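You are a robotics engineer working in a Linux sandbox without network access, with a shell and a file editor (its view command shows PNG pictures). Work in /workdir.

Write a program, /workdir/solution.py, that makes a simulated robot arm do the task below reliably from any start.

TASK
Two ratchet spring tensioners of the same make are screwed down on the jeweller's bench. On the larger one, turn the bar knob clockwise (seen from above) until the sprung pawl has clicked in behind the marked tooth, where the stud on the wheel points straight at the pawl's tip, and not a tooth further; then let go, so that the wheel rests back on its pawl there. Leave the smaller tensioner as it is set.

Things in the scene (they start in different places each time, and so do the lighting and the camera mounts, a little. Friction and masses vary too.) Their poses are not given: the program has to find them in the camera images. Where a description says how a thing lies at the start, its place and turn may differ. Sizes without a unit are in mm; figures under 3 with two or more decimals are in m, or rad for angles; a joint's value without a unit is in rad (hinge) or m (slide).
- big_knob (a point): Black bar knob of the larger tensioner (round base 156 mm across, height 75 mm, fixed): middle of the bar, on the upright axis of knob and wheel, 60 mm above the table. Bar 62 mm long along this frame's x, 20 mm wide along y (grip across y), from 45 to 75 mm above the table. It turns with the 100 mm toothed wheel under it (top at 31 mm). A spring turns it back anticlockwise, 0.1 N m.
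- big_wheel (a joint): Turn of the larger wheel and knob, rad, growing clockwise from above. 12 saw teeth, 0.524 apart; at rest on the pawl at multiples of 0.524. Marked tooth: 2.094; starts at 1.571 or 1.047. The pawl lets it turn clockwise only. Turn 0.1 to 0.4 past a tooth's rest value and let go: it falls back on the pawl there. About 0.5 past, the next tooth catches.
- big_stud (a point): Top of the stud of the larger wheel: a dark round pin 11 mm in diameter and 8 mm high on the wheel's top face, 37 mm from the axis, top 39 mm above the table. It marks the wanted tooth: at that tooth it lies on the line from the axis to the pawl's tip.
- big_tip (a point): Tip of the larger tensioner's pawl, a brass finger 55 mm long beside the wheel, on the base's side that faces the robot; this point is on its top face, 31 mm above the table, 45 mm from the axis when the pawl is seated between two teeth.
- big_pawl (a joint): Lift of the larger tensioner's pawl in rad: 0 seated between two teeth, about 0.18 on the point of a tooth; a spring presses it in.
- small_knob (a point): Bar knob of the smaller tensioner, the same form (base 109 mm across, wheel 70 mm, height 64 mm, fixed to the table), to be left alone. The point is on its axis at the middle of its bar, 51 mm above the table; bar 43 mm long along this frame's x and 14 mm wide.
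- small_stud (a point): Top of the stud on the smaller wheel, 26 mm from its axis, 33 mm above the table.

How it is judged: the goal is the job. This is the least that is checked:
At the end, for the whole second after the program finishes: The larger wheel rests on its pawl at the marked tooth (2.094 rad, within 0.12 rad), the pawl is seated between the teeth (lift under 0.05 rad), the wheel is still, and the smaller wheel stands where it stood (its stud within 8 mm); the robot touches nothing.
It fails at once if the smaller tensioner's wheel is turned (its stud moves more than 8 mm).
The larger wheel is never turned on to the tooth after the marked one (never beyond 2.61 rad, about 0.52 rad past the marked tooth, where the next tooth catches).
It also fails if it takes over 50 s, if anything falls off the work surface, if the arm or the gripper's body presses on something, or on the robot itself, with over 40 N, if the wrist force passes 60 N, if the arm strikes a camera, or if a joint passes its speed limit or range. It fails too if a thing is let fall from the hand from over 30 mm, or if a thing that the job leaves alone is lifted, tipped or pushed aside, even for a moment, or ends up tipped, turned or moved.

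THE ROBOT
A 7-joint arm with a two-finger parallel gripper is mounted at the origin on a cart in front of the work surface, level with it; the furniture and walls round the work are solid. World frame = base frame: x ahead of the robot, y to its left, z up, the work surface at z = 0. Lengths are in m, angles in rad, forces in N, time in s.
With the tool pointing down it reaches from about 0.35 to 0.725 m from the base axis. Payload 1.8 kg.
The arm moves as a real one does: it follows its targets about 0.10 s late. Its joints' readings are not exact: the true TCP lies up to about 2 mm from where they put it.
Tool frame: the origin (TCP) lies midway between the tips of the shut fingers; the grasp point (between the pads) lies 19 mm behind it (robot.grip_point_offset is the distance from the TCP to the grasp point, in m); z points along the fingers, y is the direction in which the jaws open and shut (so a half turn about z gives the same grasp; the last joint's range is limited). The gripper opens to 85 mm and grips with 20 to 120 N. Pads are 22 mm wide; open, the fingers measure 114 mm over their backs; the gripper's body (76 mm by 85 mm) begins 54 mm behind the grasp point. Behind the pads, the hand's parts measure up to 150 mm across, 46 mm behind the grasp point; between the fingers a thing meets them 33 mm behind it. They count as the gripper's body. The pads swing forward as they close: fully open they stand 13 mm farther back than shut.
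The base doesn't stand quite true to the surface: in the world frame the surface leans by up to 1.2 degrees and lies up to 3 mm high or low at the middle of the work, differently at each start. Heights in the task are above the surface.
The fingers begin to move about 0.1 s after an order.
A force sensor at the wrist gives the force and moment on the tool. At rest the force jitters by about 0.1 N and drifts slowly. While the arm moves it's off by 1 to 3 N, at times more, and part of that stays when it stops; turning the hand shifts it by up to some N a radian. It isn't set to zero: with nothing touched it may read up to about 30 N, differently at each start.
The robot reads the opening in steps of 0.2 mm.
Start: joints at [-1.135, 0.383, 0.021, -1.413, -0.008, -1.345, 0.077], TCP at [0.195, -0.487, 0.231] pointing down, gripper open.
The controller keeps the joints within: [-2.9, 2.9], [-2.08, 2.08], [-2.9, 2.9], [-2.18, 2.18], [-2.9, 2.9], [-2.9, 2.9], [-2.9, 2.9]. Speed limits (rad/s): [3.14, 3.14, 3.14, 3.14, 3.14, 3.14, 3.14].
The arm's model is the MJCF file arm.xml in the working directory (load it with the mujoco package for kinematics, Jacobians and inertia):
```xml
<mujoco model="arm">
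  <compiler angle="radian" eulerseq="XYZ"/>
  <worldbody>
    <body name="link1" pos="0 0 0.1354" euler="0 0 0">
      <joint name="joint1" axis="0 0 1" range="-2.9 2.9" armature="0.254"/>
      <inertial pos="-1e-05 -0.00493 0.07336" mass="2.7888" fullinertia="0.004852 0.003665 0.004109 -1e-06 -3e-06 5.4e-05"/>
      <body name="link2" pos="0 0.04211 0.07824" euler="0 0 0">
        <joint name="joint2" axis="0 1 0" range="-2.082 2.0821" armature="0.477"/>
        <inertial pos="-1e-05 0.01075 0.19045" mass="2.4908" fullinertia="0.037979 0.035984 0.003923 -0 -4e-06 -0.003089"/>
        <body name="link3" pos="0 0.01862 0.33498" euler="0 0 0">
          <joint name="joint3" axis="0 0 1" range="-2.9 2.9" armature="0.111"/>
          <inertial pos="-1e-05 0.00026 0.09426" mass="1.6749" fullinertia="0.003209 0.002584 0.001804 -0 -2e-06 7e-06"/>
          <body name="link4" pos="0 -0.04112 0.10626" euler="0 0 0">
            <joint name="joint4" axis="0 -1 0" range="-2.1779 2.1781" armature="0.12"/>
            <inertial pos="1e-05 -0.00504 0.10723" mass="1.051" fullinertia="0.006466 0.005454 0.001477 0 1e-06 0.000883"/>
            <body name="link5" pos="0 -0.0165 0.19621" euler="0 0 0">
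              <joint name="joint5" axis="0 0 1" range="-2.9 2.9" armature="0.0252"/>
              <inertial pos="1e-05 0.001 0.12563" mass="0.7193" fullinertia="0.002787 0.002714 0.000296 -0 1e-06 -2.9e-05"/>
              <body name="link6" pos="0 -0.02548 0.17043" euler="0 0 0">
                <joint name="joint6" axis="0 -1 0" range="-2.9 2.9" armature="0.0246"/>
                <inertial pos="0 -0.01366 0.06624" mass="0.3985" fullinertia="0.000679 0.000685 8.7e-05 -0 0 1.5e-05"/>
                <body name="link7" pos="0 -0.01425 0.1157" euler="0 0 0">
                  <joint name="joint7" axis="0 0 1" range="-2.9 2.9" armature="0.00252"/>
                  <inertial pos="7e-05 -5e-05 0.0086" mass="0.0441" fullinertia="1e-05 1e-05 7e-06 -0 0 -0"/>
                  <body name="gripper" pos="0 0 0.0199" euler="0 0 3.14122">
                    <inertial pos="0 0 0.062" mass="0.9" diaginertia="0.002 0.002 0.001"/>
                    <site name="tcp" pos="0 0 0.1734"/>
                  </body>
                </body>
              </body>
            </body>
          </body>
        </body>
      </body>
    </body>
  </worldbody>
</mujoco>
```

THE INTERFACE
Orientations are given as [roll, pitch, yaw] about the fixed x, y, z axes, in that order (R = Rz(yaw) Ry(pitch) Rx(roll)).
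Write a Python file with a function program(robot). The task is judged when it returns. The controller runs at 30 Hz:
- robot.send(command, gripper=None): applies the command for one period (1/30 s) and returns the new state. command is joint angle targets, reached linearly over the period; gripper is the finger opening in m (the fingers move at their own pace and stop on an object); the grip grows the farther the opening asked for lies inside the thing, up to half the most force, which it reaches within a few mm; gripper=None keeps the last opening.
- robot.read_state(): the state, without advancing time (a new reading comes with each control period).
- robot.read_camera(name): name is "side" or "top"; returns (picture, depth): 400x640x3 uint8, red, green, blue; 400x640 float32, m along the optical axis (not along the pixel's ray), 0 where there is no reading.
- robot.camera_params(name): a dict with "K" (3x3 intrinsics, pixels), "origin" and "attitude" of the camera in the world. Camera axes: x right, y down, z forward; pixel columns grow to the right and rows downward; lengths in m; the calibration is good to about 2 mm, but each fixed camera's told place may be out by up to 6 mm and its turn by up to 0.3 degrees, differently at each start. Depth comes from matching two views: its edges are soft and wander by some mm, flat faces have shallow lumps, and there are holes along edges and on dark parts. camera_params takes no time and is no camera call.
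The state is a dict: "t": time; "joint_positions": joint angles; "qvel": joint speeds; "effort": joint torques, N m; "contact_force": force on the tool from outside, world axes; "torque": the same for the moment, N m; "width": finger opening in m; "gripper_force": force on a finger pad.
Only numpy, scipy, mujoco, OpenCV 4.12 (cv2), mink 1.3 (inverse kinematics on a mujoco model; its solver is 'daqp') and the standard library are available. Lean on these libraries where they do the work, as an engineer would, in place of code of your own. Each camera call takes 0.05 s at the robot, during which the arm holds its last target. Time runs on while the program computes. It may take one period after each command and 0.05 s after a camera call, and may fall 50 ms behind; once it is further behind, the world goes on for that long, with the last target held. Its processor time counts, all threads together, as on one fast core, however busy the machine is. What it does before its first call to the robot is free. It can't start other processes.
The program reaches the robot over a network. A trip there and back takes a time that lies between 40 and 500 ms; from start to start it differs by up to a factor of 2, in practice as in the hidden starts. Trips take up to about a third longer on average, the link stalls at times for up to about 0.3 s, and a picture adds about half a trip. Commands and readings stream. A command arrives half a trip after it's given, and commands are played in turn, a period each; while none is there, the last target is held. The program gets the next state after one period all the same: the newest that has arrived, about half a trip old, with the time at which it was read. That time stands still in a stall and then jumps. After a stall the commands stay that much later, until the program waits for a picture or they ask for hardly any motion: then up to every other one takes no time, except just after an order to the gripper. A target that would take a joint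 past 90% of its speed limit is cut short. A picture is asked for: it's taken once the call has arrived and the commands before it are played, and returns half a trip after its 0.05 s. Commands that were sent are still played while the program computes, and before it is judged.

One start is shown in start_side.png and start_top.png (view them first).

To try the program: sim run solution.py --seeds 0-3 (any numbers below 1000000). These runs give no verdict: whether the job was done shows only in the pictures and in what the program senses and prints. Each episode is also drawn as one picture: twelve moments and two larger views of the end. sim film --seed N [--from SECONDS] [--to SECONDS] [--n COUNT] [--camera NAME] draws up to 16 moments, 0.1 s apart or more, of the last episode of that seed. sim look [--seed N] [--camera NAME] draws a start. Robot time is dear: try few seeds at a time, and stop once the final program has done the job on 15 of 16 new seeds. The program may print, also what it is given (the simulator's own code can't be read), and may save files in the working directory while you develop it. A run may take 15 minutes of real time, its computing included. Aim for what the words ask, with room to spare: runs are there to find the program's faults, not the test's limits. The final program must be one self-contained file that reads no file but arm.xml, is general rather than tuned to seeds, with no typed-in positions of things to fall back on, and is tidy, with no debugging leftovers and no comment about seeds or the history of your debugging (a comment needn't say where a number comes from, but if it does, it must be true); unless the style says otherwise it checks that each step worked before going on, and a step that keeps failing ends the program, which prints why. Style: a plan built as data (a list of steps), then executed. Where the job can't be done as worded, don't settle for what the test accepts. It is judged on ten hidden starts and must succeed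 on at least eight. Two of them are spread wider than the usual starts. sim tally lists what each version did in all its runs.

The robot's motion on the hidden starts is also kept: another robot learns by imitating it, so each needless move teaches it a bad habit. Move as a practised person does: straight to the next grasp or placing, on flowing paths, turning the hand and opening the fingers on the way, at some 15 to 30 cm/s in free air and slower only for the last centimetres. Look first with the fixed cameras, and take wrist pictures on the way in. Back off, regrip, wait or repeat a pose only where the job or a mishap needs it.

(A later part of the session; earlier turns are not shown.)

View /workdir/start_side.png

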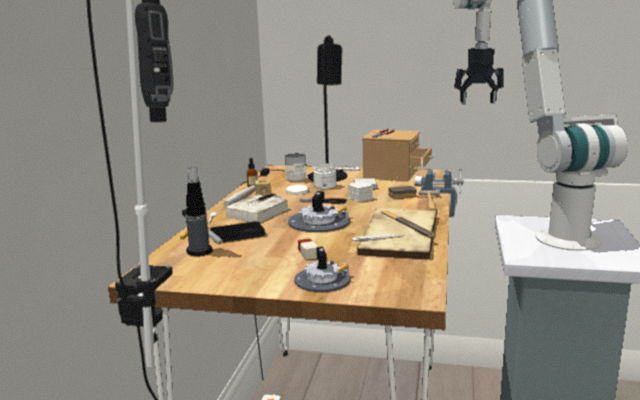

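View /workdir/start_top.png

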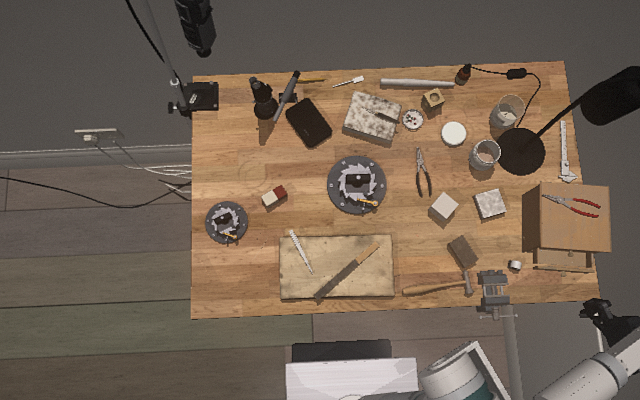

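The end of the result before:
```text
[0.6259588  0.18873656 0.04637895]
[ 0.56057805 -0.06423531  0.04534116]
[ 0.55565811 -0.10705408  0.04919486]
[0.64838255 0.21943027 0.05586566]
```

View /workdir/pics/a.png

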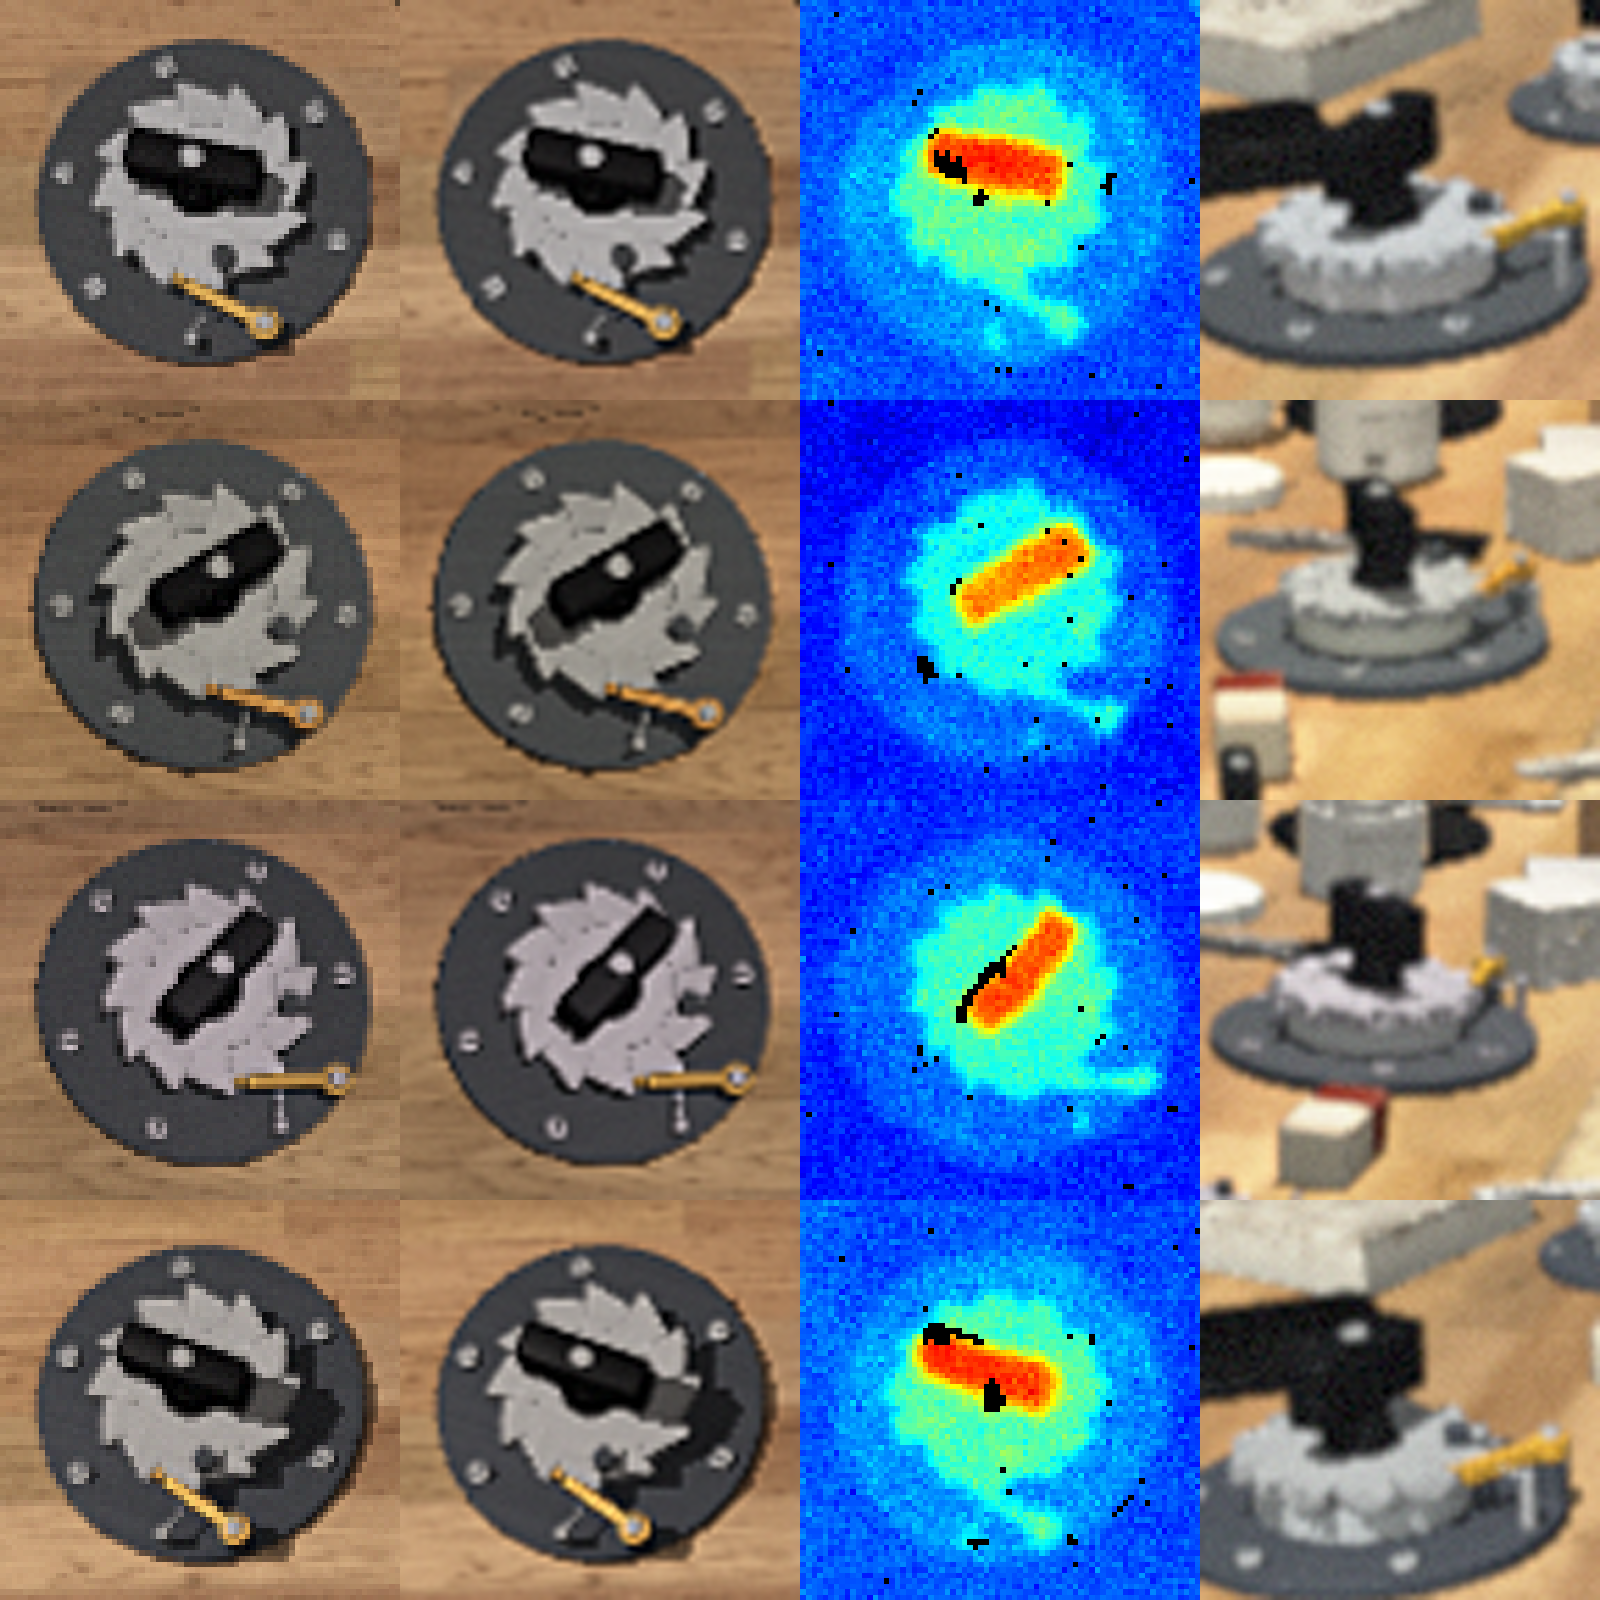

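```bash
cd /workdir; cat > per.py <<'E'
import numpy as np, cv2
from scipy import ndimage
from scipy.spatial.transform import Rotation
TOOTH=np.pi/6
class View:
    def __init__(s,p,im,dp):
        s.K=p['K'];s.o=np.array(p['origin']);s.R=Rotation.from_euler('xyz',p['attitude']).as_matrix()
        s.im=im.astype(np.float32);s.dp=dp
    def cloud(s):
        v,u=np.nonzero(s.dp>0);d=s.dp[v,u]
        return np.c_[(u-s.K[0,2])/s.K[0,0]*d,(v-s.K[1,2])/s.K[1,1]*d,d]@s.R.T+s.o
    def project(s,P):
        q=(P-s.o)@s.R@s.K.T
        return q[...,:2]/q[...,2:]
    def colour(s,P):
        uv=s.project(P)
        return np.stack([ndimage.map_coordinates(s.im[...,c],[uv[...,1],uv[...,0]],order=1) for c in range(3)],-1)
def plane(P):
    P=P[(P[:,0]>.3)&(P[:,0]<.8)&(abs(P[:,1])<.35)&(abs(P[:,2])<.03)][::3]
    A=np.c_[P[:,:2],np.ones(len(P))]
    rng=np.random.default_rng(0)
    C=[np.linalg.lstsq(A[i],P[i,2],rcond=None)[0] for i in rng.integers(len(P),size=(150,3))]
    c=max(C,key=lambda c:(abs(A@c-P[:,2])<.003).sum())
    for _ in range(4):
        k=abs(A@c-P[:,2])<.004
        c=np.linalg.lstsq(A[k],P[k,2],rcond=None)[0]
    return c
def find(P,c):
    h=P[:,2]-P[:,:2]@c[:2]-c[2]
    g=.004;lo=np.array([.2,-.55]);n=(180,275)
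    ij=np.floor((P[:,:2]-lo)/g).astype(int);k=(ij>=0).all(1)&(ij<n).all(1)&(h>-.02)&(h<.15)
    S=np.zeros(n,'f4');N=np.zeros(n,'f4');np.add.at(S,tuple(ij[k].T),h[k]);np.add.at(N,tuple(ij[k].T),1)
    H=S/np.maximum(N,1);V=(N>0).astype('f4')
    r=np.hypot(*np.mgrid[-24:25,-24:25])*g
    cost=0
    for a,b,z in[(0,.009,.075),(.035,.043,.031),(.057,.073,.007),(.083,.095,0)]:
        ker=((r>=a)&(r<b)).astype('f4');ker/=ker.sum()
        e=np.where(V>0,np.minimum(abs(H-z),.02),.008).astype('f4')
        cost=cost+cv2.filter2D(e,-1,ker)/4
    i=np.unravel_index(cost.argmin(),n)
    c2=cost.copy();c2[max(i[0]-15,0):i[0]+15,max(i[1]-15,0):i[1]+15]=1
    return lo+(np.array(i)+.5)*g,cost.min(),c2.min()
if __name__=='__main__':
    import pickle,glob
    np.set_printoptions(precision=4,suppress=True)
    rows=[]
    for f in sorted(glob.glob('data/c*.pkl')):
        d=pickle.load(open(f,'rb'))
        T=View(d['top_p'],*d['top'][0]);S=View(d['side_p'],*d['side'][0])
        row=[]
        for V in (T,S):
            P=V.cloud();c=plane(P)
            if V is T: xy,e,e2=find(P,c);print(xy,e,e2)
            h=P[:,2]-P[:,:2]@c[:2]-c[2];r=np.hypot(*(P[:,:2]-xy).T)
            print('  plane',c,'z',xy@c[:2]+c[2],[round(np.median(h[(r>a)&(r<b)]),4) for a,b in[(0,.008),(.035,.043),(.057,.073),(.083,.095)]], 'bar',P[(r<.045)&(h>.055)].mean(0))
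            X,Y=np.mgrid[.1:-.1:400j,.1:-.1:400j]
            for z in (.031,.075):
                row.append(V.colour(np.stack([X+xy[0],Y+xy[1],0*X+z+xy@c[:2]+c[2]],-1))[...,::-1])
        rows.append(np.hstack(row))
        P=T.cloud();
        for y0 in np.arange(-.6,0.0,.1):
            print('   ',round(y0,1),[round(float(P[(P[:,0]>x0)&(P[:,0]<x0+.1)&(P[:,1]>y0)&(P[:,1]<y0+.1),2].max(initial=-1)),2) for x0 in np.arange(.2,.8,.1)])
    cv2.imwrite('pics/a.png',np.vstack(rows))
E
python per.py
```

View /workdir/pics/a.png

```text
[0.642 0.196] 0.0029949558 0.0073008123
  plane [-0.0023  0.0113  0.0039] z 0.004590284833897756 [np.float64(0.0748), np.float64(0.0296), np.float64(0.0081), np.float64(0.0002)] bar [0.6364 0.189  0.0742]
  plane [-0.0048  0.0153 -0.0063] z -0.006326386555670669 [np.float64(0.0676), np.float64(0.0206), np.float64(0.0079), np.float64(0.001)] bar [0.6302 0.202  0.0621]
    -0.6 [0.31, 0.14, 0.15, 0.14, 0.43, 0.11, 0.02]
    -0.5 [0.49, 0.14, 0.14, 0.15, 0.43, 0.08, 0.03]
    -0.4 [0.57, 0.07, 0.03, 0.03, 0.06, 0.02, 0.09]
    -0.3 [0.02, 0.03, 0.05, 0.05, 0.02, 0.04, 0.05]
    -0.2 [0.66, 0.03, 0.03, 0.01, 0.01, 0.04, 0.04]
    -0.1 [0.64, 0.04, 0.03, 0.07, 0.07, 0.04, 0.04]
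[ 0.574 -0.076] 0.002819034 0.007184415
  plane [-0.0188  0.0015  0.0084] z -0.0025478081001614073 [np.float64(0.0732), np.float64(0.0302), np.float64(0.0086), np.float64(0.0002)] bar [ 0.5707 -0.0732  0.0665]
  plane [-0.0166 -0.004   0.0079] z -0.0012556328720655045 [np.float64(0.0504), np.float64(0.0205), np.float64(0.0097), np.float64(0.0009)] bar [ 0.5709 -0.0674  0.0648]
    -0.6 [0.36, 0.14, 0.15, 0.14, 0.44, 0.38, 0.01]
    -0.5 [0.52, 0.14, 0.15, 0.14, 0.44, 0.07, 0.03]
    -0.4 [0.56, 0.07, 0.03, 0.03, 0.06, 0.07, 0.08]
    -0.3 [0.03, 0.03, 0.05, 0.05, 0.02, 0.05, 0.04]
    -0.2 [0.64, 0.03, 0.03, 0.07, 0.03, 0.04, 0.03]
    -0.1 [0.03, 0.04, 0.03, 0.08, 0.04, 0.04, 0.03]
[ 0.574 -0.12 ] 0.002994955 0.0073555927
  plane [ 0.0172  0.0019 -0.0091] z 0.0004992460164039113 [np.float64(0.0742), np.float64(0.0308), np.float64(0.0084), np.float64(-0.0001)] bar [ 0.5688 -0.1171  0.071 ]
  plane [ 0.02   -0.0005 -0.0073] z 0.004227582639471959 [np.float64(0.07), np.float64(0.0306), np.float64(0.0088), np.float64(0.0011)] bar [ 0.5722 -0.1047  0.0696]
    -0.6 [0.3, 0.14, 0.15, 0.14, 0.44, 0.2, 0.03]
    -0.5 [0.54, 0.14, 0.15, 0.15, 0.44, 0.08, 0.04]
    -0.4 [0.59, 0.06, 0.03, 0.03, 0.06, 0.02, 0.09]
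    -0.3 [0.27, 0.03, 0.05, 0.05, 0.02, 0.05, 0.05]
    -0.2 [0.66, 0.02, 0.03, 0.08, 0.05, 0.04, 0.04]
    -0.1 [0.02, 0.03, 0.03, 0.08, 0.04, 0.04, 0.04]
[0.662 0.228] 0.0034322662 0.0073359986
  plane [ 0.0055  0.0157 -0.002 ] z 0.005223073253891273 [np.float64(0.0741), np.float64(0.0293), np.float64(0.0085), np.float64(-0.0001)] bar [0.6581 0.2241 0.0749]
  plane [ 0.0078  0.0169 -0.0127] z -0.0037378458026014593 [np.float64(0.0698), np.float64(0.03), np.float64(0.0096), np.float64(0.0001)] bar [0.6615 0.2392 0.0627]
    -0.6 [0.25, 0.13, 0.14, 0.14, 0.44, 0.37, 0.02]
    -0.5 [0.55, 0.13, 0.14, 0.14, 0.43, 0.07, 0.05]
    -0.4 [0.59, 0.06, 0.02, 0.02, 0.06, 0.02, 0.08]
    -0.3 [0.33, 0.03, 0.05, 0.05, 0.01, 0.05, 0.05]
    -0.2 [0.65, 0.03, 0.03, 0.03, 0.06, 0.05, 0.04]
    -0.1 [0.64, 0.03, 0.03, 0.03, 0.07, 0.04, 0.04]
[ WARN:0@1.116] global loadsave.cpp:1063 imwrite_ Unsupported depth image for selected encoder is fallbacked to CV_8U.
```

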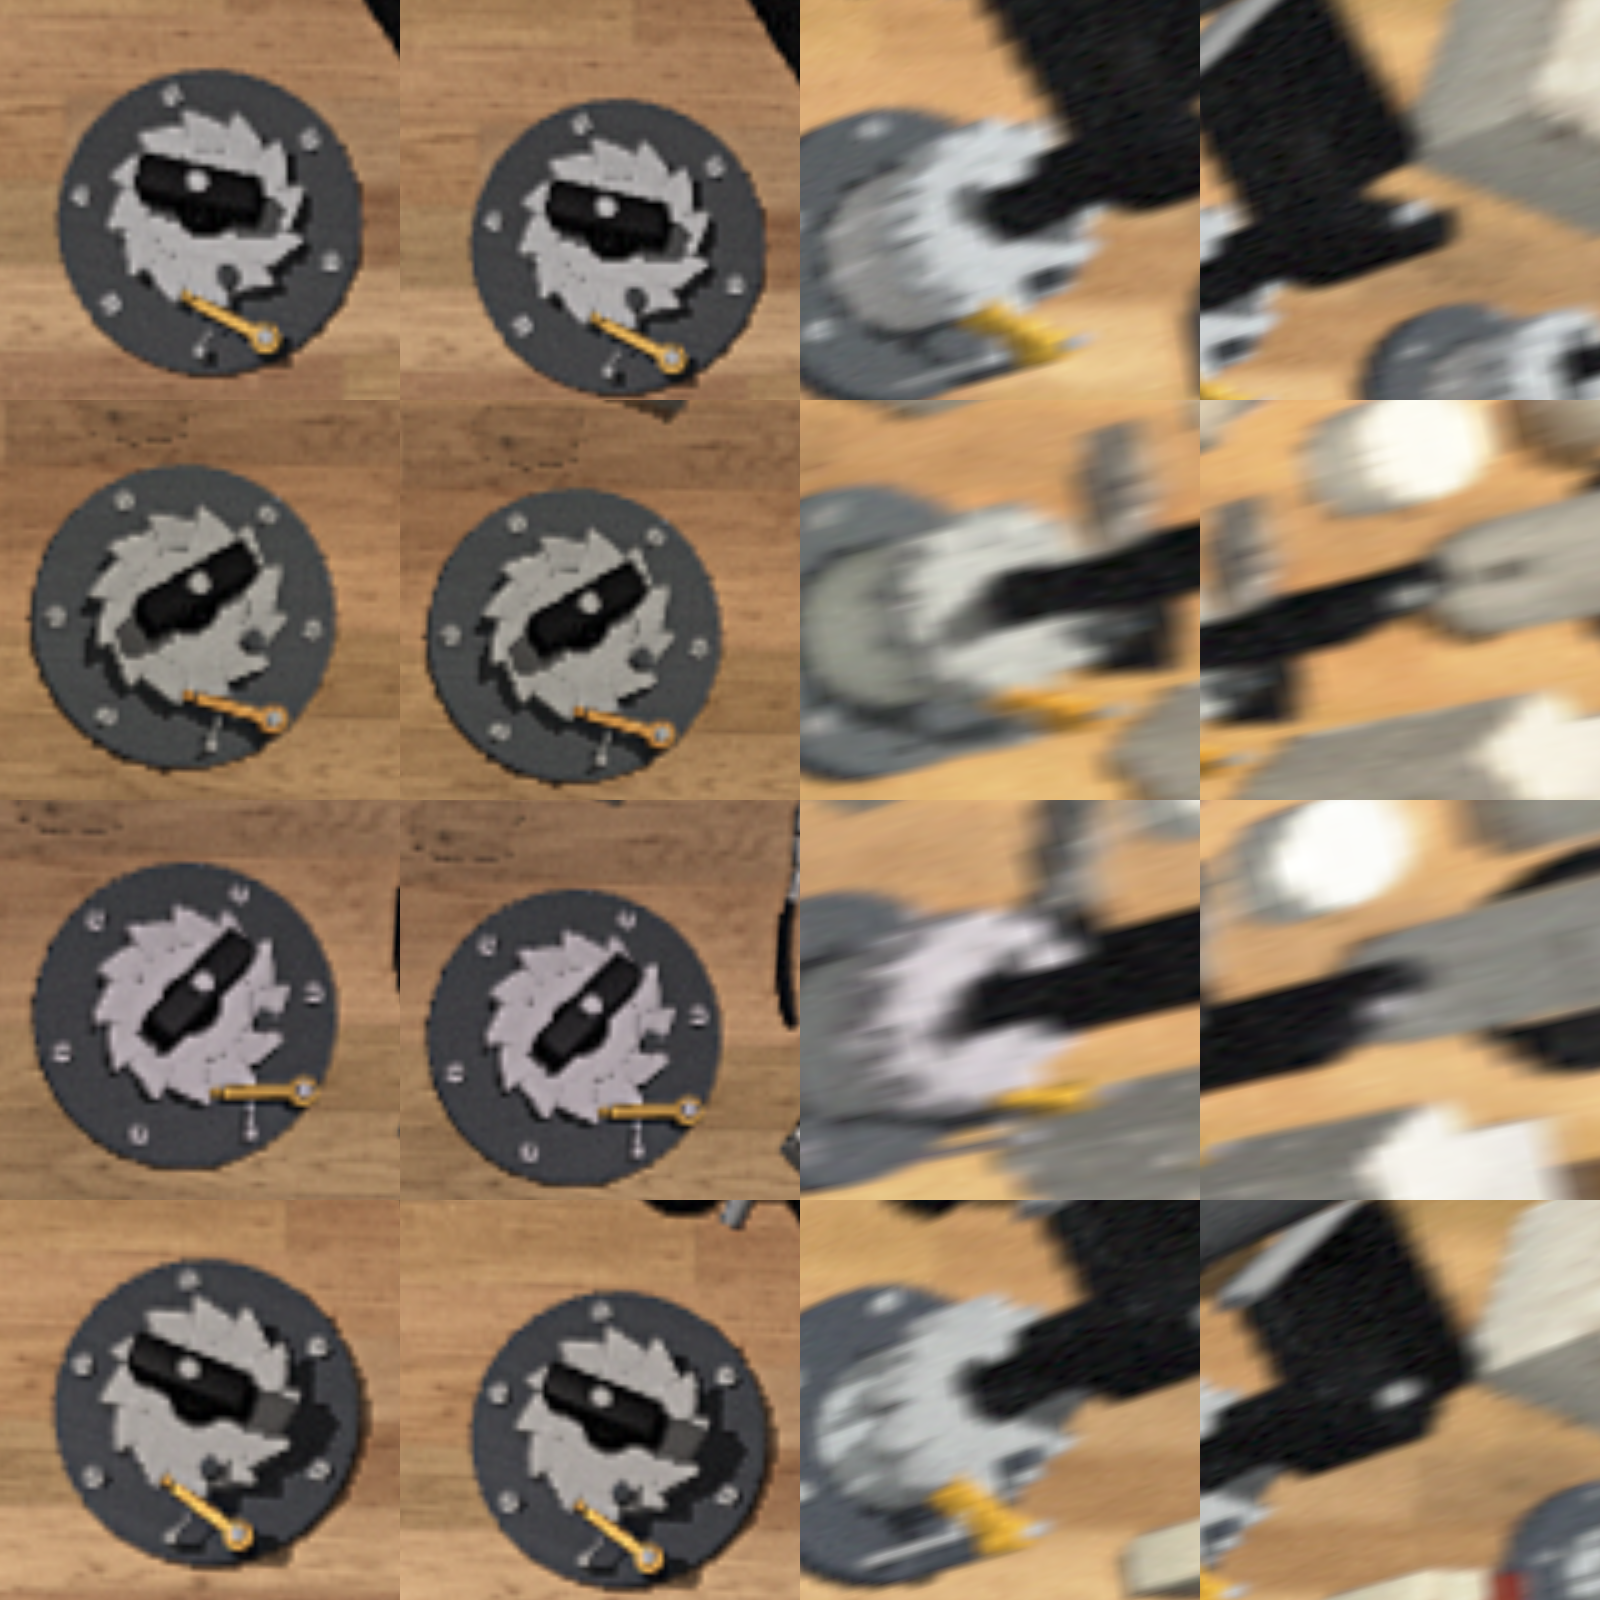

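```bash
cd /workdir; cat > vision_part.py <<'E'
"""Wind the larger ratchet tensioner on to its marked tooth and let go."""
from dataclasses import dataclass

import cv2
import mink
import mujoco
import numpy as np
from scipy import ndimage
from scipy.interpolate import BPoly
from scipy.spatial.transform import Rotation

# The larger tensioner (m, rad; heights are above the bench).
TOOTH = np.pi / 6
BAR_LENGTH, BAR_WIDTH, BAR_BOTTOM, BAR_TOP = 0.062, 0.020, 0.045, 0.075
WHEEL_TOP, TIP_RADIUS = 0.031, 0.045
STUD_RADIUS, STUD_TOP = 0.037, 0.039
# Its round outline as rings about the axis: (inner radius, outer radius, height).
RINGS = [(0.0, 0.009, BAR_TOP), (0.035, 0.043, WHEEL_TOP), (0.057, 0.073, 0.008), (0.083, 0.095, 0.0)]


class StepFailed(Exception):
    """A step did not have the effect it should have had."""


def wrap(angle, period=2 * np.pi):
    return (angle + period / 2) % period - period / 2


def polar(radius, angle, height):
    """Points from cylinder coordinates, which are broadcast against each other."""
    return np.stack(np.broadcast_arrays(radius * np.cos(angle), radius * np.sin(angle), height), -1)


# ---------------------------------------------------------------- seeing

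@dataclass
class Frame:
    """A frame on the bench whose z axis is the bench's normal."""
    origin: np.ndarray
    axes: np.ndarray

    def to_world(self, points):
        return points @ self.axes.T + self.origin

    def from_world(self, points):
        return (points - self.origin) @ self.axes

    def moved_to(self, xy):
        return Frame(self.to_world(np.array([*xy, 0.0])), self.axes)


class View:
    """One picture of a fixed camera, with its depth as a cloud of world points."""

    def __init__(self, robot, name):
        params = robot.camera_params(name)
        picture, depth = robot.read_camera(name)
        self.picture = picture.astype(np.float32)
        self.K = np.asarray(params["K"])
        self.origin = np.asarray(params["origin"])
        self.axes = Rotation.from_euler("xyz", params["attitude"]).as_matrix()
        v, u = np.nonzero(depth > 0)
        rays = np.c_[u, v, np.ones(len(u))] @ (self.axes @ np.linalg.inv(self.K)).T
        self.cloud = rays * depth[v, u, None] + self.origin

    def colour(self, frame, points):
        """The colours seen where these points of the frame appear in the picture."""
        pixels = (frame.to_world(points) - self.origin) @ self.axes @ self.K.T
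        where = [pixels[..., 1] / pixels[..., 2], pixels[..., 0] / pixels[..., 2]]
        return np.stack([ndimage.map_coordinates(self.picture[..., c], where, order=1) for c in range(3)], -1)

    def grey(self, frame, points):
        return self.colour(frame, points).mean(-1)


def find_bench(view):
    """Fit a plane to the bare bench within the arm's reach."""
    points = view.cloud[::3]
    reach = np.hypot(points[:, 0], points[:, 1])
    points = points[(points[:, 0] > 0.3) & (reach < 0.8) & (np.abs(points[:, 2]) < 0.03)]
    if len(points) < 500:
        raise StepFailed("the bench is not in view")
    basis, z = np.c_[points[:, :2], np.ones(len(points))], points[:, 2]
    triples = np.random.default_rng(0).integers(len(z), size=(120, 3))
    plane = max((np.linalg.lstsq(basis[i], z[i], rcond=None)[0] for i in triples),
                key=lambda p: np.count_nonzero(np.abs(basis @ p - z) < 0.003))
    for _ in range(4):
        near = np.abs(basis @ plane - z) < 0.004
        plane = np.linalg.lstsq(basis[near], z[near], rcond=None)[0]
    lean = Rotation.align_vectors([[-plane[0], -plane[1], 1.0]], [[0.0, 0.0, 1.0]])[0]
    return Frame(np.array([0.0, 0.0, plane[2]]), lean.as_matrix())


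def find_tensioner(view, bench):
    """Match the larger tensioner's rings to the height map; returns a frame near its axis."""
    cell = 0.004
    edges = np.arange(0.15, 0.9, cell), np.arange(-0.7, 0.7, cell)
    points = bench.from_world(view.cloud)
    x, y, z = points[(points[:, 2] > -0.02) & (points[:, 2] < 0.15)].T
    count = np.histogram2d(x, y, edges)[0]
    height = np.histogram2d(x, y, edges, weights=z)[0] / np.maximum(count, 1)
    radius = np.hypot(*np.mgrid[-24:25, -24:25]) * cell
    misfit = 0.0
    for inner, outer, level in RINGS:
        ring = ((radius >= inner) & (radius < outer)).astype(np.float32)
        error = np.where(count > 0, np.minimum(np.abs(height - level), 0.02), 0.008).astype(np.float32)
        misfit = misfit + cv2.filter2D(error, -1, ring / ring.sum()) / len(RINGS)
    i, j = np.unravel_index(misfit.argmin(), misfit.shape)
    if misfit[i, j] > 0.006:
        raise StepFailed("nothing on the bench has the larger tensioner's shape")
    return bench.moved_to([edges[0][i] + cell / 2, edges[1][j] + cell / 2])


def centre_on_cap(view, frame):
    """Move the frame under the bright cap in the middle of the black bar."""
    cell = 0.0005
    x, y = np.mgrid[-48:49, -48:49] * cell
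    grey = view.grey(frame, np.stack([x, y, np.full_like(x, BAR_TOP)], -1))
    black, bright = np.percentile(grey, [10, 95])
    blobs, count = ndimage.label(grey > black + 0.4 * (bright - black))
    border = np.r_[blobs[0], blobs[-1], blobs[:, 0], blobs[:, -1]]
    spots = [blobs == n for n in range(1, count + 1) if n not in border]
    spots = [s for s in spots if 20e-6 < s.sum() * cell ** 2 < 200e-6]
    if not spots:
        raise StepFailed("the cap on the knob's axis is not in view")
    centres = [[np.average(c[s], weights=grey[s] - black) for c in (x, y)] for s in spots]
    return frame.moved_to(min(centres, key=np.linalg.norm))


def bar_angle(view, frame):
    """The bar's heading (modulo half a turn): its long edges part black from lighter things."""
    angles = np.radians(np.arange(0.0, 180.0, 0.5))[:, None, None]
    along = np.r_[-26:-9:2, 10:27:2][None, :, None] * 1e-3
    camera = frame.from_world(view.origin)
    wheel = np.percentile(view.grey(frame, polar(STUD_RADIUS, np.arange(0, 2 * np.pi, 0.05), WHEEL_TOP)), 75)
    score = 0.0
    for side in (-1.0, 1.0):
        normal = side * polar(1.0, angles + np.pi / 2, 0.0)
        # A flank that faces the camera shows, so there the outline is the bar's lower edge.
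        edge = polar(along, angles, np.where(normal @ camera > 0, BAR_BOTTOM, BAR_TOP))
        for sign in (-1.0, 1.0):
            across = BAR_WIDTH / 2 + sign * np.array([0.001, 0.002, 0.003])
            grey = view.grey(frame, edge + normal * across[:, None])
            score = score + sign * np.minimum(grey / wheel, 0.5).mean((1, 2))
    if score.max() < 0.15:
        raise StepFailed("the knob's bar is not in view")
    return float(angles[score.argmax(), 0, 0])


def pawl_angle(view, frame):
    """The bearing of the pawl's tip: the inner end of the only brass thing on the base."""
    x, y = np.mgrid[-72:73, -72:73] * 1e-3
    points = np.stack([x, y, np.full_like(x, WHEEL_TOP)], -1)
    red, _, blue = np.moveaxis(view.colour(frame, points), -1, 0)
    radius = np.hypot(x, y)
    brass = (red - blue > 0.35 * red + 12) & (radius > 0.036) & (radius < 0.066)
    blobs, count = ndimage.label(brass)
    finger = blobs == 1 + np.bincount(blobs.ravel(), minlength=2)[1:].argmax()
    if finger.sum() < 60:
        raise StepFailed("the pawl is not in view")
    spots = np.c_[x[finger], y[finger]]
    middle = spots.mean(0)
    outward = np.linalg.svd(spots - middle, full_matrices=False)[2][0]
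    outward *= np.sign(outward @ middle)
    tip = middle + outward * np.percentile((spots - middle) @ outward, 1)
    if abs(np.linalg.norm(tip) - TIP_RADIUS) > 0.008:
        raise StepFailed("the pawl's tip is not at the wheel's rim")
    return float(np.arctan2(tip[1], tip[0]))


def stud_darkness(view, frame, bearing):
    """How dark the wheel is where a stud would stand at this bearing (0: bare, 1: black)."""
    patch = polar(np.array([0.0, 0.0015, 0.003])[:, None], np.arange(8) * np.pi / 4, 0.0)
    wheel = np.percentile(view.grey(frame, polar(STUD_RADIUS, np.arange(0, 2 * np.pi, 0.05), WHEEL_TOP)), 75)
    spots = polar(STUD_RADIUS, bearing + np.linspace(-0.1, 0.1, 9), STUD_TOP)
    return float(1 - view.grey(frame, spots[:, None, None] + patch).mean((1, 2)).min() / wheel)
E
cat > off.py <<'E'
import pickle,glob,time,sys
from vision_part import *
class R:
    def __init__(s,d,i):s.d=d;s.i=i
    def camera_params(s,n):return s.d[n+'_p']
    def read_camera(s,n):return s.d[n][s.i]
for f in sorted(glob.glob('data/c*.pkl')):
    d=pickle.load(open(f,'rb'))
    for i in range(len(d['top'])):
        t=time.time();v=View(R(d,i),'top');b=find_bench(v);F=centre_on_cap(v,find_tensioner(v,b));a=bar_angle(v,F);p=pawl_angle(v,F)
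        th=np.arange(720)*np.pi/360;g=v.grey(F,polar(np.array([.044,.046,.048])[:,None],th,WHEEL_TOP)).mean(0);ph=np.angle((g*np.exp(12j*th)).sum())/12
        print(f,F.origin.round(4),'bar %.1f pawl %.1f diff %.1f bar-teeth %.1f'%tuple(np.degrees([a,p,wrap(a-p,np.pi),wrap(a-ph,TOOTH)])),[round(stud_darkness(v,F,p+k*TOOTH),2) for k in range(-1,4)],round(time.time()-t,2))
E
python off.py
```

```text
data/c0_877.pkl [0.6383 0.1938 0.0047] bar 74.5 pawl 166.3 diff 88.2 bar-teeth 8.0 [0.03, 0.02, 0.65, 0.02, 0.59] 0.14
data/c0_877.pkl [0.6384 0.1938 0.0046] bar 74.0 pawl 166.3 diff 87.7 bar-teeth 7.5 [0.03, 0.02, 0.64, 0.01, 0.59] 0.08
data/c0_877.pkl [0.6383 0.1938 0.0047] bar 74.5 pawl 166.3 diff 88.2 bar-teeth 8.0 [0.03, 0.02, 0.65, 0.02, 0.59] 0.07
data/c1_876.pkl [ 0.5711 -0.0707 -0.0023] bar 121.0 pawl 176.7 diff -55.7 bar-teeth 12.9 [0.1, 0.04, 0.04, 0.69, 0.03] 0.07
data/c1_876.pkl [ 0.5711 -0.0707 -0.0023] bar 120.5 pawl 176.7 diff -56.2 bar-teeth 12.4 [0.1, 0.03, 0.05, 0.69, 0.04] 0.07
data/c1_876.pkl [ 0.571  -0.0708 -0.0024] bar 120.5 pawl 176.7 diff -56.2 bar-teeth 12.4 [0.09, 0.03, 0.05, 0.68, 0.04] 0.07
data/c2_881.pkl [ 0.573  -0.1159  0.0008] bar 135.5 pawl -166.9 diff -57.6 bar-teeth 10.9 [0.04, 0.06, 0.05, 0.67, 0.11] 0.07
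data/c2_881.pkl [ 0.573  -0.1159  0.0006] bar 135.5 pawl -166.9 diff -57.6 bar-teeth 10.9 [0.04, 0.05, 0.04, 0.67, 0.12] 0.06
data/c2_881.pkl [ 0.5728 -0.116   0.0007] bar 135.5 pawl -166.9 diff -57.6 bar-teeth 10.9 [0.03, 0.05, 0.06, 0.67, 0.12] 0.07
data/c3_875.pkl [0.6639 0.2285 0.0051] bar 63.0 pawl 156.4 diff 86.6 bar-teeth 5.6 [0.01, 0.02, 0.61, 0.03, 0.57] 0.07
data/c3_875.pkl [0.6639 0.2286 0.0048] bar 62.5 pawl 156.4 diff 86.1 bar-teeth 5.1 [0.01, 0.02, 0.61, 0.02, 0.57] 0.07
data/c3_875.pkl [0.6638 0.2285 0.0051] bar 63.0 pawl 156.4 diff 86.6 bar-teeth 5.6 [0.02, 0.03, 0.61, 0.03, 0.57] 0.07
```

```bash
cd /workdir; cat > off2.py <<'E'
import pickle,glob
from vision_part import *
class R:
    def __init__(s,d,i):s.d=d;s.i=i
    def camera_params(s,n):return s.d[n+'_p']
    def read_camera(s,n):return s.d[n][s.i]
rows=[]
for f in sorted(glob.glob('data/c*.pkl')):
    d=pickle.load(open(f,'rb'))
    v=View(R(d,0),'top');b=find_bench(v);F=centre_on_cap(v,find_tensioner(v,b));p=pawl_angle(v,F);a=bar_angle(v,F);a=p+np.round((a-p)/TOOTH)*TOOTH
    G=Frame(F.origin,F.axes@Rotation.from_euler('z',a).as_matrix())
    y,x=np.mgrid[.04:-.04:400j,-.05:.05:500j];row=[]
    for z in(.075,.045):
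        im=np.clip((v.colour(G,np.stack([x,y,0*x+z],-1))/200)**.6*255,0,255).astype('u1')[...,::-1].copy()
        cv2.rectangle(im,(95,150),(405,250),(0,0,255));row.append(im)
    P=G.from_world(v.cloud);P=P[(abs(P[:,:2])<.05).all(1)];im=np.zeros_like(im)
    for q in P: cv2.circle(im,(int(250+q[0]*5000),int(200-q[1]*5000)),5,[int(np.clip((q[2]-.03)/.05*255,0,255))]*3,-1)
    cv2.rectangle(im,(95,150),(405,250),(0,0,255));row.append(im)
    Q=P[P[:,2]>.062][:,:2];e=np.linalg.svd(Q-Q.mean(0))[2][0];print(np.degrees(np.arctan(e[1]/e[0])),Q.mean(0))
    rows.append(np.hstack(row))
cv2.imwrite('pics/a.png',np.vstack(rows))
E
python off2.py
```

View /workdir/pics/a.png

```text
-0.32314655936287656 [-0.00431698  0.00136281]
2.3279057861584604 [-0.0011982   0.00266531]
4.6220883522615654 [0.00217978 0.00279336]
6.343041290555264 [-0.00561128  0.00401136]
```

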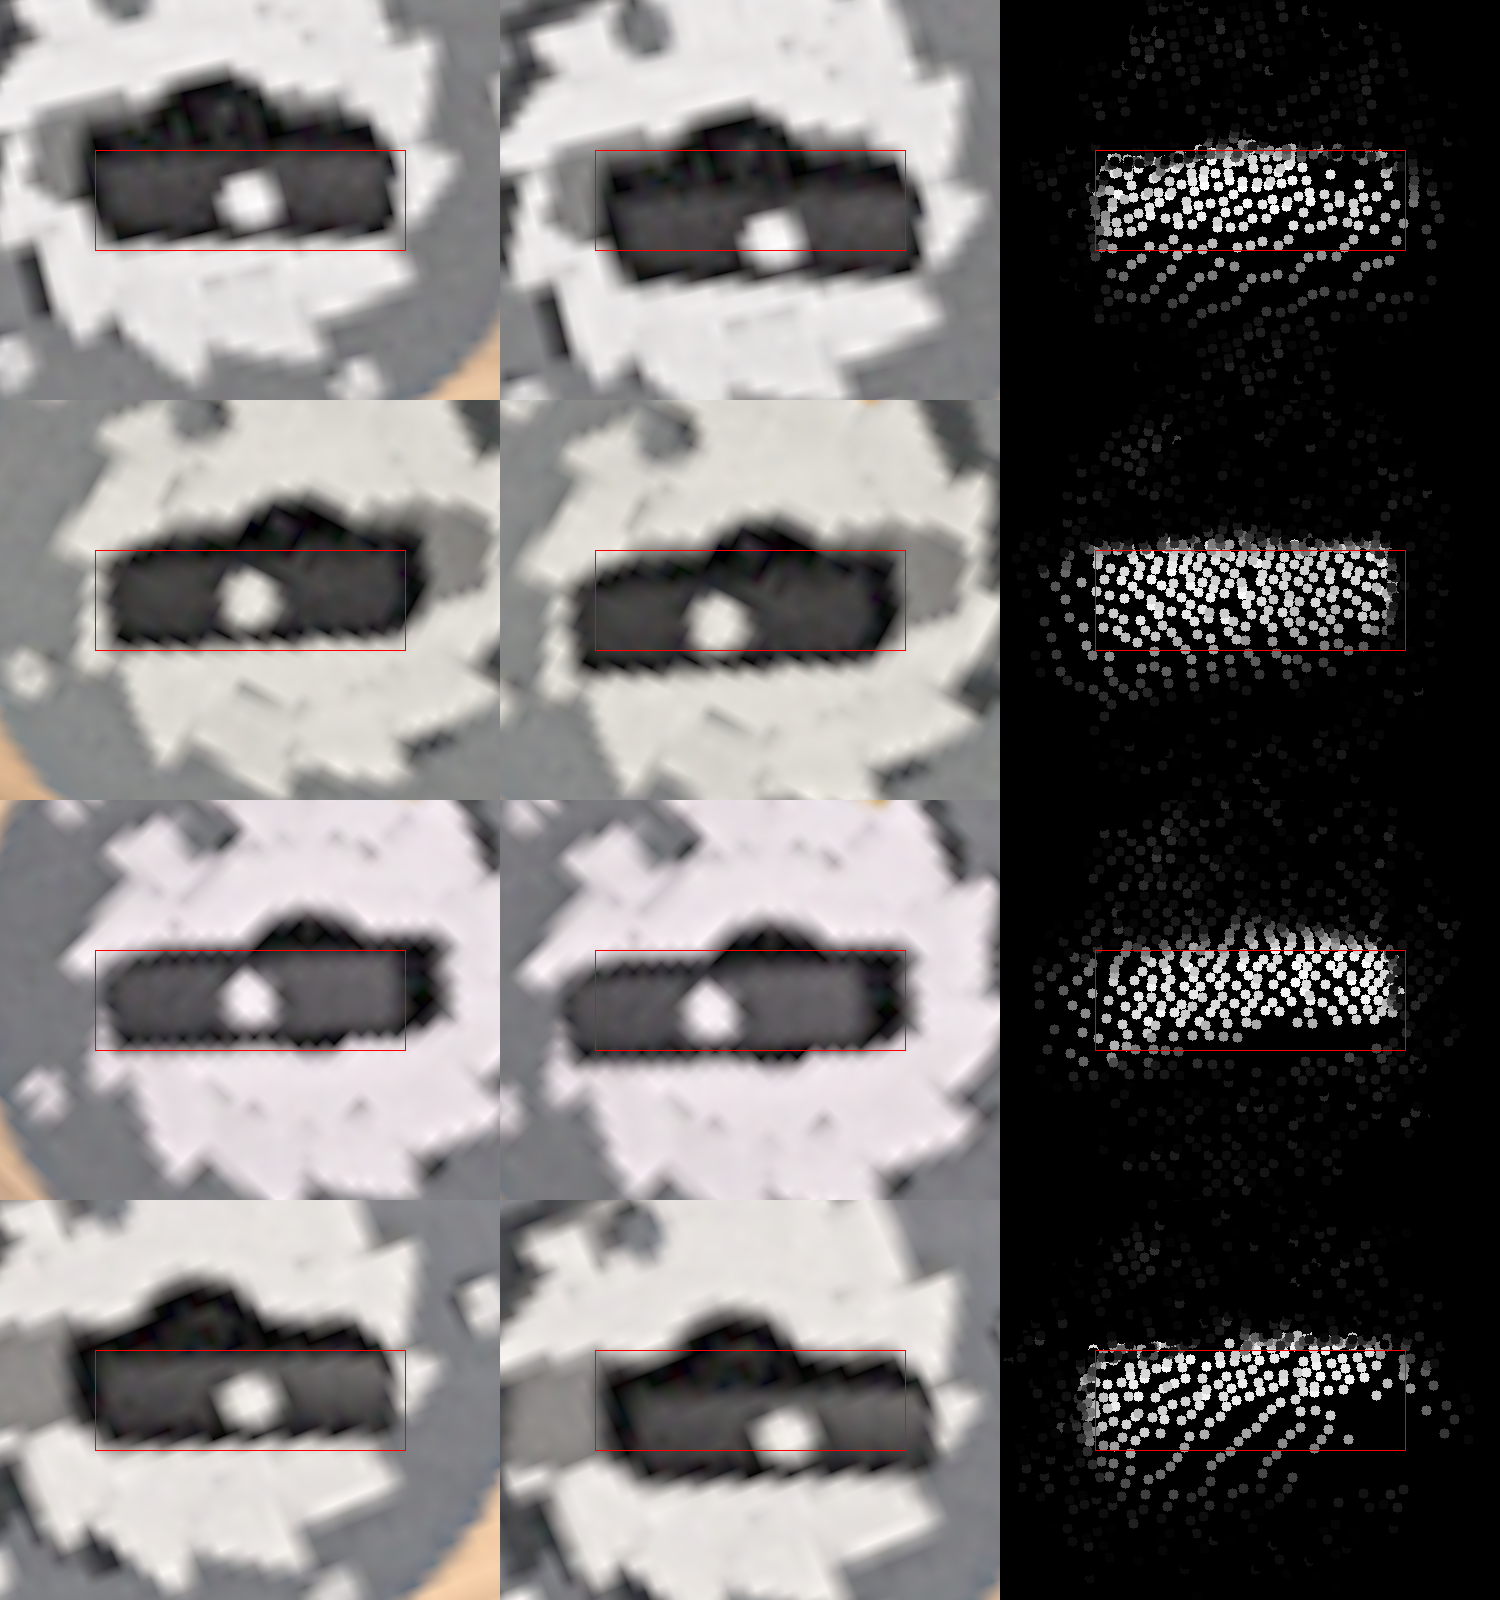

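```bash
cd /workdir; python - <<'E'
s=open('vision_part.py').read()
a=s.index('def bar_angle');b=s.index('def pawl_angle')
s=s[:a]+'''def wheel_grey(view, frame):
    return np.percentile(view.grey(frame, polar(STUD_RADIUS, np.arange(0, 2 * np.pi, 0.05), WHEEL_TOP)), 75)


def bar_angle(view, frame):
    """The bar's heading (modulo half a turn), from the straight edges of its black top."""
    along = np.arange(-0.025, 0.0251, 0.001)
    across = np.arange(0.004, 0.0131, 0.0005)
    camera, wheel = frame.from_world(view.origin), wheel_grey(view, frame)

    def contrast(angles):
        # Of the two long edges take the one away from the camera: the flank hides the other.
        away = angles + np.pi / 2 * np.sign(polar(1.0, angles - np.pi / 2, 0.0) @ camera)
        points = (polar(along, angles[:, None, None], BAR_TOP) + polar(across[:, None], away[:, None, None], 0.0))
        grey = np.minimum(view.grey(frame, points) / wheel, 0.6)
        return (grey[:, 4:] - grey[:, :-4]).mean(2).max(1)

    coarse = np.radians(np.arange(0.0, 180.0, 3.0))
    fine = coarse[contrast(coarse).argmax()] + np.radians(np.arange(-4.0, 4.1, 0.25))
    score = contrast(fine)
    if score.max() < 0.15:
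        raise StepFailed("the knob's bar is not in view")
    return float(fine[score.argmax()])


'''+s[b:]
s=s.replace('''    wheel = np.percentile(view.grey(frame, polar(STUD_RADIUS, np.arange(0, 2 * np.pi, 0.05), WHEEL_TOP)), 75)
    spots''','    spots').replace('.min() / wheel)','.min() / wheel_grey(view, frame))')
open('vision_part.py','w').write(s)
E
python off.py
```

```text
data/c0_877.pkl [0.6383 0.1938 0.0047] bar 77.5 pawl 166.3 diff -88.8 bar-teeth 11.0 [0.03, 0.02, 0.65, 0.02, 0.59] 0.08
data/c0_877.pkl [0.6384 0.1938 0.0046] bar 77.5 pawl 166.3 diff -88.8 bar-teeth 11.0 [0.03, 0.02, 0.64, 0.01, 0.59] 0.07
data/c0_877.pkl [0.6383 0.1938 0.0047] bar 77.5 pawl 166.3 diff -88.8 bar-teeth 11.0 [0.03, 0.02, 0.65, 0.02, 0.59] 0.07
data/c1_876.pkl [ 0.5711 -0.0707 -0.0023] bar 119.5 pawl 176.7 diff -57.2 bar-teeth 11.4 [0.1, 0.04, 0.04, 0.69, 0.03] 0.06
data/c1_876.pkl [ 0.5711 -0.0707 -0.0023] bar 119.5 pawl 176.7 diff -57.2 bar-teeth 11.4 [0.1, 0.03, 0.05, 0.69, 0.04] 0.07
data/c1_876.pkl [ 0.571  -0.0708 -0.0024] bar 119.5 pawl 176.7 diff -57.2 bar-teeth 11.4 [0.09, 0.03, 0.05, 0.68, 0.04] 0.07
data/c2_881.pkl [ 0.573  -0.1159  0.0008] bar 135.2 pawl -166.9 diff -57.9 bar-teeth 10.6 [0.04, 0.06, 0.05, 0.67, 0.11] 0.07
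data/c2_881.pkl [ 0.573  -0.1159  0.0006] bar 135.5 pawl -166.9 diff -57.6 bar-teeth 10.9 [0.04, 0.05, 0.04, 0.67, 0.12] 0.07
data/c2_881.pkl [ 0.5728 -0.116   0.0007] bar 135.5 pawl -166.9 diff -57.6 bar-teeth 10.9 [0.03, 0.05, 0.06, 0.67, 0.12] 0.07
data/c3_875.pkl [0.6639 0.2285 0.0051] bar 68.8 pawl 156.4 diff -87.6 bar-teeth 11.4 [0.01, 0.02, 0.61, 0.03, 0.57] 0.08
data/c3_875.pkl [0.6639 0.2286 0.0048] bar 68.8 pawl 156.4 diff -87.6 bar-teeth 11.4 [0.01, 0.02, 0.61, 0.02, 0.57] 0.08
data/c3_875.pkl [0.6638 0.2285 0.0051] bar 68.8 pawl 156.4 diff -87.6 bar-teeth 11.3 [0.02, 0.03, 0.61, 0.03, 0.57] 0.08
```

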